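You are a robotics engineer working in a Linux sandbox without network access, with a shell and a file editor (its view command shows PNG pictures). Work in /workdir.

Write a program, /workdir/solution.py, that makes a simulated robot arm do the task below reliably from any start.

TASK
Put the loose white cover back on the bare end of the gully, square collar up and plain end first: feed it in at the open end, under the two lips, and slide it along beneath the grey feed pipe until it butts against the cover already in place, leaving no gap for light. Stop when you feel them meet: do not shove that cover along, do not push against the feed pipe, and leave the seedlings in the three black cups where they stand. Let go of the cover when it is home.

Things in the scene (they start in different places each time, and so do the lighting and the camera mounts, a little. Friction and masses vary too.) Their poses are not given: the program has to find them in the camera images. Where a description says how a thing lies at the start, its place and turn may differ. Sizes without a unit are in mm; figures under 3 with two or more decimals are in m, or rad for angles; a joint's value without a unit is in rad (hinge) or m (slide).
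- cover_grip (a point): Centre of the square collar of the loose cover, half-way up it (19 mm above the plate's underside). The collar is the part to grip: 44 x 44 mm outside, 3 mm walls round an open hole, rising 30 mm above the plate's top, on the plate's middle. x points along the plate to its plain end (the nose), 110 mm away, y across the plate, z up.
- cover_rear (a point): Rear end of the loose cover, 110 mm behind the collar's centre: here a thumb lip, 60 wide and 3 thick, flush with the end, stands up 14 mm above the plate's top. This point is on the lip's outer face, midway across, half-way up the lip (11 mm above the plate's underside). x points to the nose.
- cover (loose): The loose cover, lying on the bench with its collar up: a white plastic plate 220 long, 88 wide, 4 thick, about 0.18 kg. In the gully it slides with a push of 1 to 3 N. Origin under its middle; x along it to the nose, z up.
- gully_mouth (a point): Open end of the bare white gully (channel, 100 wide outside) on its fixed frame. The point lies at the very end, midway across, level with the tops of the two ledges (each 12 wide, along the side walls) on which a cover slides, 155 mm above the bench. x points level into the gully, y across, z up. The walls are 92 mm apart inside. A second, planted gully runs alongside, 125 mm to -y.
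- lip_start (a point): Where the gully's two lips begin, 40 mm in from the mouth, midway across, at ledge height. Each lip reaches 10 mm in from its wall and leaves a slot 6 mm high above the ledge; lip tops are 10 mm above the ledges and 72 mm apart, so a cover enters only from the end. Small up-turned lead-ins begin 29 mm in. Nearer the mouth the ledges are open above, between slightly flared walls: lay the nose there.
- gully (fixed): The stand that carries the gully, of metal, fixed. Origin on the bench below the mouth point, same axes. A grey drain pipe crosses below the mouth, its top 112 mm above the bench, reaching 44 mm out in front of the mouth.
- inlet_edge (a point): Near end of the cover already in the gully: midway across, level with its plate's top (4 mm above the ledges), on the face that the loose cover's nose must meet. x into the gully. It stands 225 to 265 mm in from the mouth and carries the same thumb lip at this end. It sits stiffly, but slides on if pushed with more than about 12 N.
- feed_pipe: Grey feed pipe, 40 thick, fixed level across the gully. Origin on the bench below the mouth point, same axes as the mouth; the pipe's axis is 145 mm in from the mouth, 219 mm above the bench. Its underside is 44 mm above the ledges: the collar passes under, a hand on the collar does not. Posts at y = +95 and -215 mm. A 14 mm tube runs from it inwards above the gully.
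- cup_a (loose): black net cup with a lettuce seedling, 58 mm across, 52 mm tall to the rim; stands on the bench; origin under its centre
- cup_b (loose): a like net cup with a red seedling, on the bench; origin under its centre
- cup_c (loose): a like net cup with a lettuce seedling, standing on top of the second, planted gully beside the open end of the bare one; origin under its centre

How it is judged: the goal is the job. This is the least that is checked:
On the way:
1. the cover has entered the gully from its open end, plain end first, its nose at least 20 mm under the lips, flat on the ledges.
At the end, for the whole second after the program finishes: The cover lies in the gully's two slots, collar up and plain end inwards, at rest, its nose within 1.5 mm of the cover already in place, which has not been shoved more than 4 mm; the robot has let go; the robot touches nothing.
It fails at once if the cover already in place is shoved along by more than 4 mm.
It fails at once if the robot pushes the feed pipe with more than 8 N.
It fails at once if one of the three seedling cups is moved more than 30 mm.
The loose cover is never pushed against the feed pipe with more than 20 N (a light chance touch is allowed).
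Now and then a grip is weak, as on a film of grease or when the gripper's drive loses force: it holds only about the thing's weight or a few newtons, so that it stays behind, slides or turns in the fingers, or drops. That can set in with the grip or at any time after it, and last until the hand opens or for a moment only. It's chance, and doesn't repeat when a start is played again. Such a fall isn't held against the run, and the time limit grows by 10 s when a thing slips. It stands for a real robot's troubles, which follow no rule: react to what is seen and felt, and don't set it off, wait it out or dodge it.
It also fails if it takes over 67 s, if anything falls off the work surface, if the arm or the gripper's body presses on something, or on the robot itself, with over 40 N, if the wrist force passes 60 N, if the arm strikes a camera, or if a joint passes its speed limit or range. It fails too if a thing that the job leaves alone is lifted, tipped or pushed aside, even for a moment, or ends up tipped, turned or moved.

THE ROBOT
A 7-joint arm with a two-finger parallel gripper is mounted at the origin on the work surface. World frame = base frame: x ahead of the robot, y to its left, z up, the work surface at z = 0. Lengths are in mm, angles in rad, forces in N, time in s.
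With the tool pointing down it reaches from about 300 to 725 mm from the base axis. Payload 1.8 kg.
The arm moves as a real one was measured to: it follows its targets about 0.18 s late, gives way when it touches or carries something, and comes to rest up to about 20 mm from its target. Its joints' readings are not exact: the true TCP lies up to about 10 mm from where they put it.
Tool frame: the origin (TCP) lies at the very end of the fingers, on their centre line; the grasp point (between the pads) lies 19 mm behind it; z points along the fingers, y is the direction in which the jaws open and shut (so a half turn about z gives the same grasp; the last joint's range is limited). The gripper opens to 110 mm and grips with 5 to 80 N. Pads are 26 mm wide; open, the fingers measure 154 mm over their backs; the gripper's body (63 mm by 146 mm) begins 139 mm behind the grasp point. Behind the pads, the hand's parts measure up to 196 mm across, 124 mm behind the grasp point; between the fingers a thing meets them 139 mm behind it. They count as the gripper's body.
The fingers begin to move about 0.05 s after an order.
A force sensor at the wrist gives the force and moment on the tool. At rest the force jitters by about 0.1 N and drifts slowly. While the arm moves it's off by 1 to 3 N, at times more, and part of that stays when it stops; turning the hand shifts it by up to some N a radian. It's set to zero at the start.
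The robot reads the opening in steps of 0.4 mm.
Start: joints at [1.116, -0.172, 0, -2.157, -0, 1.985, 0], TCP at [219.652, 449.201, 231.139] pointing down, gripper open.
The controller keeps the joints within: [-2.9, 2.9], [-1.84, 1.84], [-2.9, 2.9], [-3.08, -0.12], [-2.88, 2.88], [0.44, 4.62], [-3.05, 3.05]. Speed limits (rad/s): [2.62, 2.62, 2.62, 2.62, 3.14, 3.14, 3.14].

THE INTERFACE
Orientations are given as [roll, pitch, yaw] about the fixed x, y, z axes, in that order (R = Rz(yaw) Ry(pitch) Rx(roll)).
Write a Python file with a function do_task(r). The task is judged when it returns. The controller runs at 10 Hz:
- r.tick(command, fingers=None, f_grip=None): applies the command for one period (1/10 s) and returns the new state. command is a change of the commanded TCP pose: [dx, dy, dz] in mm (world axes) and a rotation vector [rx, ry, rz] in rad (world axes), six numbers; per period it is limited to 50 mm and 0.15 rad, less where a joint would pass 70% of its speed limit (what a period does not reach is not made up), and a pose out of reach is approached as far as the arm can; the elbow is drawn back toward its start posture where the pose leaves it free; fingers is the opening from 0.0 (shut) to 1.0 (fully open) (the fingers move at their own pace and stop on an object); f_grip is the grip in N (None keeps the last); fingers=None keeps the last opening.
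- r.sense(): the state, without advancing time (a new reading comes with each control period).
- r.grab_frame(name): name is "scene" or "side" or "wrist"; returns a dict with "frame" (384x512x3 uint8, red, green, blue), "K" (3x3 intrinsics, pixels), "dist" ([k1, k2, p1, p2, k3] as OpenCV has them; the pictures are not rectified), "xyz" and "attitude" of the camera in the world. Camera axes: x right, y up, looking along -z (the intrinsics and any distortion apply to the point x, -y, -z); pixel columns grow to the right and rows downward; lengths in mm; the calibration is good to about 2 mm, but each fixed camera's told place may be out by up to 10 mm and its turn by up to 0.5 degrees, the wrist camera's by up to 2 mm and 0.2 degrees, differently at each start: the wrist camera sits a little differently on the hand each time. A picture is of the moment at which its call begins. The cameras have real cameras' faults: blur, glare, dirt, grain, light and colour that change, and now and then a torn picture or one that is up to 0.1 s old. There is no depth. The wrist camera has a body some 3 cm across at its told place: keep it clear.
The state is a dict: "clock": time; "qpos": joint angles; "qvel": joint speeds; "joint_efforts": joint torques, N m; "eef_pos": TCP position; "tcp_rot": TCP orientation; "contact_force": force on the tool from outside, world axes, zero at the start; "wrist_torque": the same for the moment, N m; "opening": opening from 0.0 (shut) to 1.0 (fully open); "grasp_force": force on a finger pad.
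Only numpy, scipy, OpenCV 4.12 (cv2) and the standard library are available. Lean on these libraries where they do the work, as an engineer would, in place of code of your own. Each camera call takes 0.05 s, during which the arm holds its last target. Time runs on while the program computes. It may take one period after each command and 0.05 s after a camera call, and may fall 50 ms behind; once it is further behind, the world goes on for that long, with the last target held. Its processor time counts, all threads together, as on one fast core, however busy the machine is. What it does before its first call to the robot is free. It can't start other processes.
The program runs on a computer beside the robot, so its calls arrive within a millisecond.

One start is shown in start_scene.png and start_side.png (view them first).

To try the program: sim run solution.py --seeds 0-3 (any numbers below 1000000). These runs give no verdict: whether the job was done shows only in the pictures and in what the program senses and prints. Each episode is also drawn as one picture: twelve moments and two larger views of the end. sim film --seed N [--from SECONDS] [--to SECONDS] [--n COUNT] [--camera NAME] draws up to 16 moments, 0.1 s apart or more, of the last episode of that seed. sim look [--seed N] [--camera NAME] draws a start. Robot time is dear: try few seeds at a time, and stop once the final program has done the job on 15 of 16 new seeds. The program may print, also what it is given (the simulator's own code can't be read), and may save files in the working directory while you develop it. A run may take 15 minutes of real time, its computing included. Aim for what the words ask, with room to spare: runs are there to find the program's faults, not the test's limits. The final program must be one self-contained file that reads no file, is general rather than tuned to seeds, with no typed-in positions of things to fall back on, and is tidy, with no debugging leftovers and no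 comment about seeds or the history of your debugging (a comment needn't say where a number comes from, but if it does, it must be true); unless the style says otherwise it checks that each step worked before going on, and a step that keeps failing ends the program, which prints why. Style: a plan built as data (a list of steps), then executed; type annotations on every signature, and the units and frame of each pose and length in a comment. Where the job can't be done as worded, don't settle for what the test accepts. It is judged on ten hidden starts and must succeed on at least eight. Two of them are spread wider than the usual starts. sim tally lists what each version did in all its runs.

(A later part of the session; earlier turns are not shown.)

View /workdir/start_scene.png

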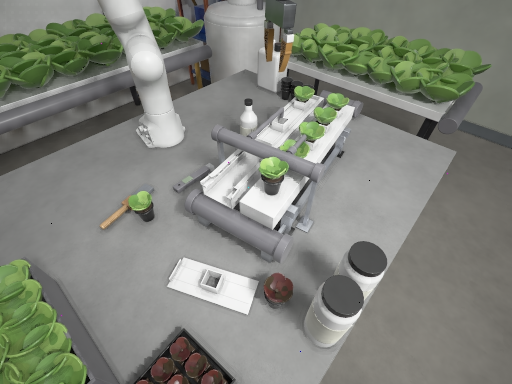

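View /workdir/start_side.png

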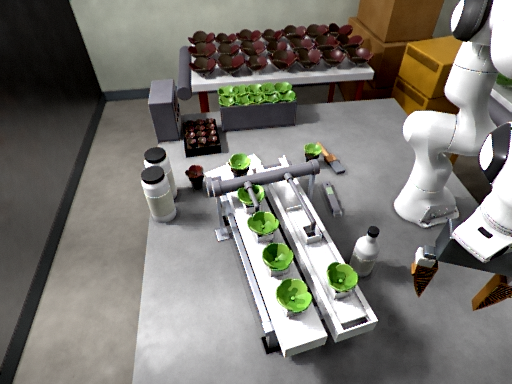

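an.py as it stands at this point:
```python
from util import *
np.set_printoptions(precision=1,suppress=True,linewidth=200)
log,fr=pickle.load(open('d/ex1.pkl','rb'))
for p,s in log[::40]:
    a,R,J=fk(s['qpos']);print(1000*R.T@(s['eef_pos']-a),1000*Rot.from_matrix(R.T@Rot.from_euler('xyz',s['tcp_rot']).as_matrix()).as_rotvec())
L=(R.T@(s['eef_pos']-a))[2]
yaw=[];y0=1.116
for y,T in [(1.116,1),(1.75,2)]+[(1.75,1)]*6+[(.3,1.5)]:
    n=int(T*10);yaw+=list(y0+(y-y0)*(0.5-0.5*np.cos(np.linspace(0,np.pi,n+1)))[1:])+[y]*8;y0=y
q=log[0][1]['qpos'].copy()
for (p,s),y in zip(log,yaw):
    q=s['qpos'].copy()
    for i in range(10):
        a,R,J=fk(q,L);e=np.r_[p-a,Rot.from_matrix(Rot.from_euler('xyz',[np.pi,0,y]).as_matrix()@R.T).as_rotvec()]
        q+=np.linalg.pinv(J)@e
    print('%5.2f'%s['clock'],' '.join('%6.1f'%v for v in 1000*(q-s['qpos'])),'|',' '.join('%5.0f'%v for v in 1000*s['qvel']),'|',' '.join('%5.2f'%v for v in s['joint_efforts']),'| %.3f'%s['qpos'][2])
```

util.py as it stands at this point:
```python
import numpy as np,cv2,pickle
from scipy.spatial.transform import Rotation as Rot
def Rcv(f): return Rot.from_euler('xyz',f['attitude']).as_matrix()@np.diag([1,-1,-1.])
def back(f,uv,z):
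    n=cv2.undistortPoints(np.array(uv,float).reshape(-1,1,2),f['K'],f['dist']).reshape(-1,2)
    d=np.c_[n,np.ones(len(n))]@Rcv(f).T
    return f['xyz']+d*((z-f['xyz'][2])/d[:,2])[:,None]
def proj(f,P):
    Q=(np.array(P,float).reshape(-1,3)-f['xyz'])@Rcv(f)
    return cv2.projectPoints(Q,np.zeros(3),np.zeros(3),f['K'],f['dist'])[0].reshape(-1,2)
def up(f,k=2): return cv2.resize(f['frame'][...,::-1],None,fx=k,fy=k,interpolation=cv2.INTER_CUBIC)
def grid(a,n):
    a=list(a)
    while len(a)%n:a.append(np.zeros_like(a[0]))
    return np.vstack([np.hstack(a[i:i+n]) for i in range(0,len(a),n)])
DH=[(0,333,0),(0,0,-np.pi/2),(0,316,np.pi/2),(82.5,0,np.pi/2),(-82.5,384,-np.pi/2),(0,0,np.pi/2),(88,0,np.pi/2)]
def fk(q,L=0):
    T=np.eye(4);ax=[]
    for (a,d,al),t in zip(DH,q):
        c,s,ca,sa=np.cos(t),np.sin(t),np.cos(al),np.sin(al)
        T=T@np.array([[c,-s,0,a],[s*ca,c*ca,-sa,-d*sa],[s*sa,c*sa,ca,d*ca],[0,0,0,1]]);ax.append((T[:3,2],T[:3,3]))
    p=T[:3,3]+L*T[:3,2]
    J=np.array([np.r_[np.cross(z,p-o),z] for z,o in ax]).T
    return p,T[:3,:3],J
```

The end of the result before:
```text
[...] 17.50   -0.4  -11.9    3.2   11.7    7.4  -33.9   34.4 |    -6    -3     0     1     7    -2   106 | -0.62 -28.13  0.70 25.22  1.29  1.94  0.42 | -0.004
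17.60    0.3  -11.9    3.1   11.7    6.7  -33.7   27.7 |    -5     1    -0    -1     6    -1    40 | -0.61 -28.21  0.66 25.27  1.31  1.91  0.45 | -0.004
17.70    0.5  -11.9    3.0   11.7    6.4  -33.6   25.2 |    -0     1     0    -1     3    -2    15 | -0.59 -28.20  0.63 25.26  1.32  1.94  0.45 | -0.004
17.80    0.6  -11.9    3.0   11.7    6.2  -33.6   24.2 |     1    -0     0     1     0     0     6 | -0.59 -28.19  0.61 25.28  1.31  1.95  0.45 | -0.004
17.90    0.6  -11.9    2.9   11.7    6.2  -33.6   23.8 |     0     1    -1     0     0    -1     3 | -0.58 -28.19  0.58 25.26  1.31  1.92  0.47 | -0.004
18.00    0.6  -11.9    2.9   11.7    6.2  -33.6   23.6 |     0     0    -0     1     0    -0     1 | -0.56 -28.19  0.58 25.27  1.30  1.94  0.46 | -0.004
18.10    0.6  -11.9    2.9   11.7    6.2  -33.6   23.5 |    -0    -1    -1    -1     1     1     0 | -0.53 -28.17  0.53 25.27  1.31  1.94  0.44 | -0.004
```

```bash
cd /workdir; cat >> an.py <<'E'
print('---')
# regress efforts
rows=[]
for (p,s),y in zip(log,yaw):
    q=s['qpos'].copy()
    for i in range(10):
        a,R,J=fk(q,L);e=np.r_[p-a,Rot.from_matrix(Rot.from_euler('xyz',[np.pi,0,y]).as_matrix()@R.T).as_rotvec()]
        q+=np.linalg.pinv(J)@e
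    rows.append((s,q-s['qpos']))
np.set_printoptions(precision=2)
for Lk in (107,348.3):
  for kx in (400,750):
    print(Lk,kx)
    for s0,f in fr:
        s,dq=[x for x in rows if x[0]['clock']==s0['clock']][0]
        J=fk(s['qpos'],Lk)[2];J[:3]/=1000
        K=J.T@np.diag([kx]*3+[15]*3)@J+np.diag([40,30,50,25,35,25,10])
        print(K@dq)
E
python3 an.py | sed -n '/---/,$p'
python3 -c "
from util import *
log,fr=pickle.load(open('d/ex1.pkl','rb'))
a=up(fr[4][1],6)[140*6:230*6,175*6:355*6];b=up(fr[5][1],6)[0:110*6,185*6:365*6];c=up(fr[2][1],6)[60*6:130*6,190*6:370*6]
cv2.imwrite('m.png',np.vstack([a,b,c]))"
```

View /workdir/m.png

```text
---
107 400
[ 0.    0.18  0.    1.02  0.   -0.87 -0.  ]
[ 0.04 -0.16 -0.04  1.65  0.49  0.55 -0.37]
[ 0.02 -1.03  0.02  0.15  0.47  1.11  0.51]
[ 0.06 -2.29  0.07 -0.13  0.14  1.15 -0.29]
[ 0.06 -1.01  0.09  0.18  0.31  1.18 -0.32]
[ 0.02 -0.41  0.09  1.81  0.53  1.   -0.33]
[ 0.12 -1.72  0.22 -0.16 -0.52  1.29 -0.32]
[ 0.17 -1.39  0.09  0.54  0.56  1.31 -0.36]
[ 0.02 -1.73  0.14  1.43  0.51 -0.75  0.59]
107 750
[ 0.   -0.23  0.    1.59  0.   -0.71 -0.  ]
[-0.03 -0.5  -0.11  2.46  0.48  0.85 -0.37]
[ 0.27 -1.3   0.27  0.31  0.51  1.11  0.51]
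[-0.03 -3.17 -0.03  0.07  0.12  1.03 -0.29]
[ 0.01 -1.28  0.03  0.32  0.3   1.19 -0.32]
[-0.03 -0.79  0.04  2.75  0.52  1.33 -0.33]
[ 0.05 -2.19  0.16 -0.17 -0.53  1.19 -0.32]
[ 0.18 -1.9   0.09  0.9   0.56  1.37 -0.36]
[ 0.33 -3.06  0.45  2.56  0.53 -0.54  0.59]
348.3 400
[ 0.   -0.01  0.    0.63  0.   -1.32 -0.  ]
[ 0.43 -0.59  0.36  2.46  0.68  1.39 -0.37]
[ 0.46 -1.08  0.46  0.94  0.84  1.86  0.51]
[ 0.46 -1.89  0.46  0.37  0.31  1.6  -0.29]
[ 0.51 -1.24  0.53  1.2   0.5   1.99 -0.32]
[ 0.61 -1.24  0.68  3.23  0.79  2.25 -0.33]
[-0.06 -1.68  0.05  0.87 -0.68  2.   -0.32]
[ 0.75 -2.04  0.66  2.09  0.78  2.25 -0.36]
[ 0.22 -1.45  0.3   0.85  0.75 -1.17  0.59]
348.3 750
[ 0.   -0.58  0.    0.86  0.   -1.56 -0.  ]
[ 0.71 -1.3   0.64  3.97  0.83  2.44 -0.37]
[ 1.1  -1.4   1.1   1.78  1.19  2.51  0.51]
[ 0.7  -2.43  0.71  1.    0.45  1.87 -0.29]
[ 0.83 -1.71  0.86  2.24  0.66  2.7  -0.32]
[ 1.07 -2.35  1.14  5.42  1.01  3.68 -0.33]
[-0.3  -2.12 -0.15  1.77 -0.83  2.52 -0.32]
[ 1.27 -3.12  1.16  3.81  0.97  3.14 -0.36]
[ 0.71 -2.55  0.75  1.46  0.97 -1.33  0.59]
```

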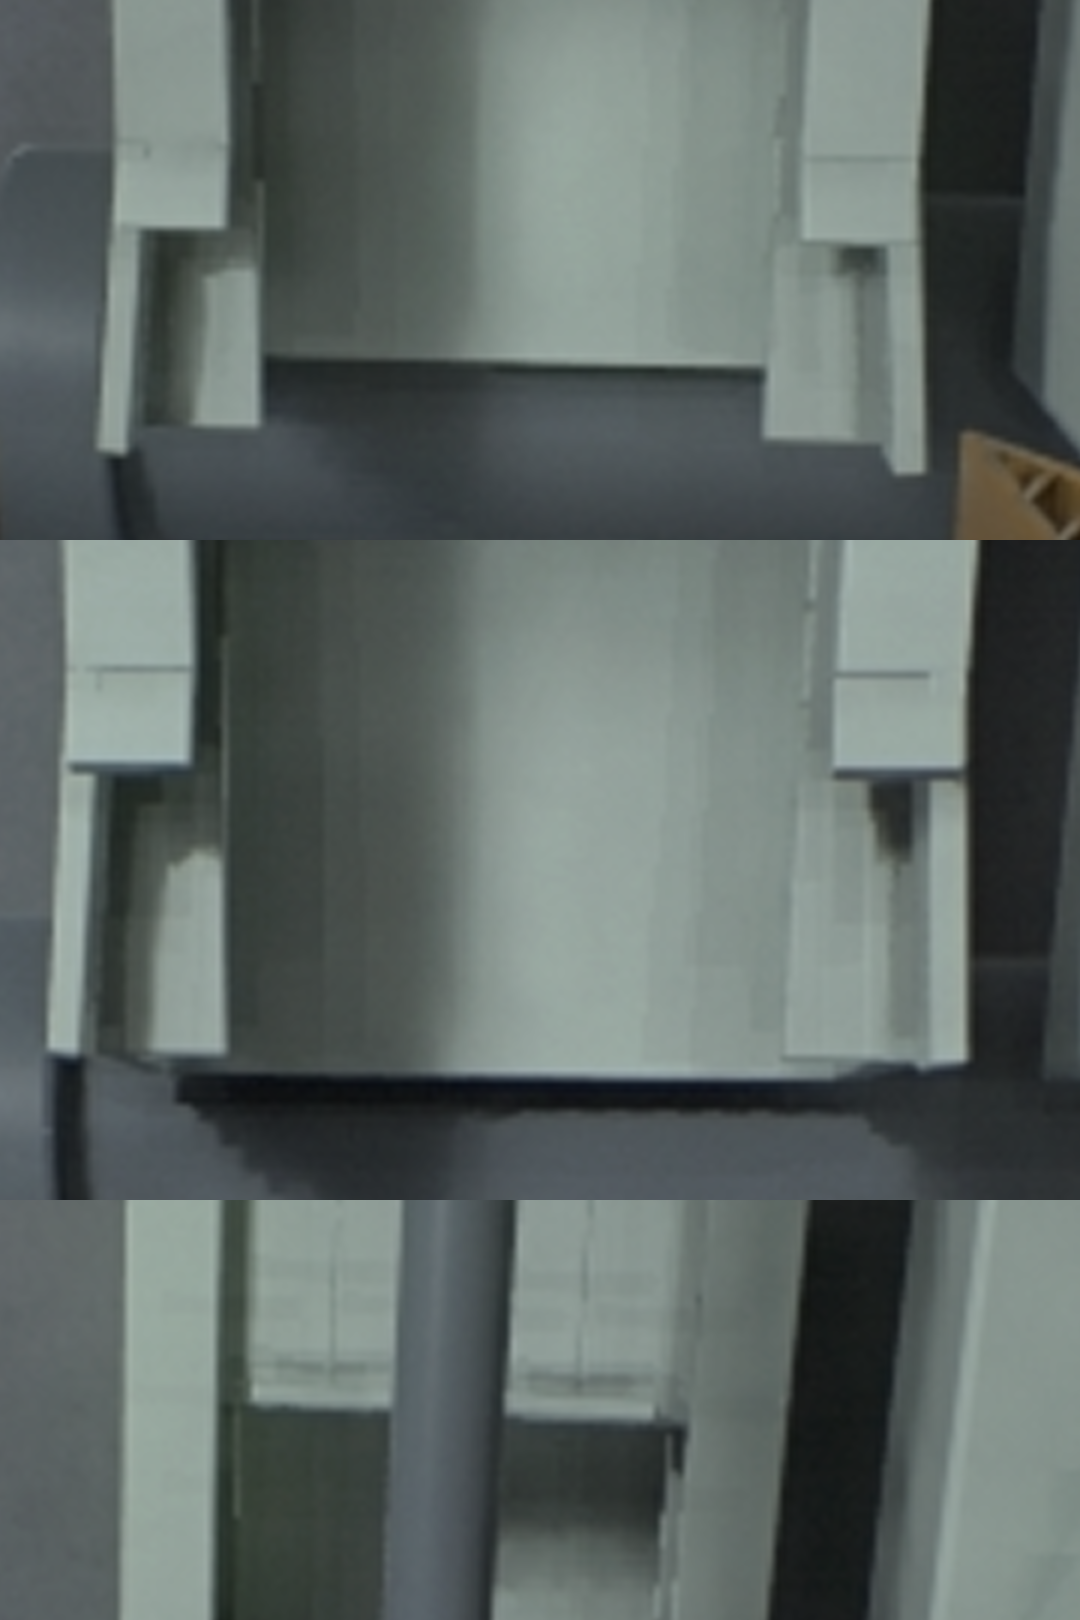

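```bash
cd /workdir; cat > tri.py <<'E'
from util import *
from scipy.optimize import least_squares
np.set_printoptions(precision=1,suppress=True,linewidth=200)
log,fr=pickle.load(open('d/ex1.pkl','rb'))
F=[f for s,f in fr]
def A(x,y):return (4,(x+.5)/6-.5+175,(y+.5)/6-.5+140)
def B(x,y):return (5,(x+.5)/6-.5+185,(y-540+.5)/6-.5)
def M(i,x,y):return (i,(x%1024+.5)/2-.5,(y%768+.5)/2-.5)
known=[((40,50,10),A(114,143)),((40,36,10),A(229,147)),((40,-36,10),A(805,158)),((40,-50,10),A(921,161)),((0,34,0),A(261,427)),((0,-34,0),A(763,438)),
((40,50,10),B(65,667)),((40,36,10),B(194,669)),((40,-36,10),B(836,673)),((40,-50,10),B(968,676)),((0,34,0),B(227,1054)),((0,-34,0),B(783,1058))]
def T(x):return Rot.from_euler('z',x[3]).as_matrix(),x[:3]
def res(x):
    R,t=T(x);return np.concatenate([proj(F[o[0]],R@p+t)[0]-o[1:] for p,o in known])
r=least_squares(res,[557,34,155,1.75]);print(r.x,r.x[3],r.fun);R,t=T(r.x)
def tri(n,*obs):
    r=least_squares(lambda p:np.concatenate([proj(F[o[0]],R@p+t)[0]-o[1:] for o in obs]),[0,0,0]);print(n,r.x,r.fun)
tri('wall outer L',A(97,451),B(48,1052));tri('wall inner L',A(127,454),B(81,1055));tri('wall outer R',A(925,474),B(969,1061));tri('wall in R',A(893,474),B(932,1062))
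tri('leadin L',A(226,228),B(191,763));tri('leadin R',A(802,240),B(834,768))
tri('planted corner',M(4,1741,1204),M(5,755,170),M(1,651,431),M(3,672,1160))
tri('planted low corner',M(4,1712,1170),M(5,720,179),M(3,655,1137))
tri('planted far corner',M(1,855,215),M(3,930,880))
tri('floor',A(512,365),B(505,1076))
s,o=pickle.load(open('d/first.pkl','rb'))
ims=[]
for f in [o['scene'],o['side'],F[1],F[2]]:
    im=up(f)
    for a,b in [((0,50,10),(600,50,10)),((0,-50,10),(600,-50,10)),((0,-75,10),(600,-75,10)),((0,-175,10),(600,-175,10)),((0,-75,10),(0,-175,10)),((145,110,64),(145,-230,64)),((-18,75,-68),(-18,-210,-68))]:
        P=np.linspace(a,b,21)@R.T+t
        for u in proj(f,P):cv2.circle(im,tuple(np.int32(u*2+.5)),2,(0,0,255),-1)
    ims.append(im)
cv2.imwrite('m.png',grid(ims,2))
E
python3 tri.py; for s in $(seq 6 25); do sim look --seed $s; sim look --seed $s --camera side; done | tail -2
```

View /workdir/m.png

```text
[551.4  50.8 157.5   1.7] 1.7256081532088543 [ 2.4  1.   1.6  0.7  0.8  0.5  0.2  0.3  1.2  0.2  0.9  0.1 -0.4 -0.4 -1.1 -0.4 -0.7 -0.1 -1.6 -0.6 -1.2 -0.7 -1.1 -0.3]
wall outer L [-1.  54.5  8. ] [ 1.5  0.  -1.4 -0. ]
wall inner L [-1.3 50.5  8.2] [ 1.5  0.  -1.3 -0. ]
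wall outer R [ -0.8 -53.9  11.3] [ 1.2  0.1 -1.1 -0.1]
wall in R [ -0.9 -49.7  11.1] [ 1.1  0.1 -1.  -0.1]
leadin L [30.1 36.6 10.6] [ 1.5  0.  -1.3 -0. ]
leadin R [ 30.1 -36.1  11.6] [ 1.   0.1 -0.9 -0.1]
planted corner [  0.2 -75.5  12.3] [ 0.3  0.8 -0.1  0.1  0.3 -1.  -0.6 -0.4]
planted low corner [ -0.6 -77.2 -38.9] [ 1.2  0.3 -1.  -0.1 -0.1 -0.2]
planted far corner [ 122.6 -163.8   33.5] [-0.7 -0.4  0.6  0.3]
floor [ -1.1  -0.6 -36.8] [ 1.7  0.1 -1.5 -0.1]
picture: /workdir/pics/look_45.png
picture: /workdir/pics/look_46.png
```

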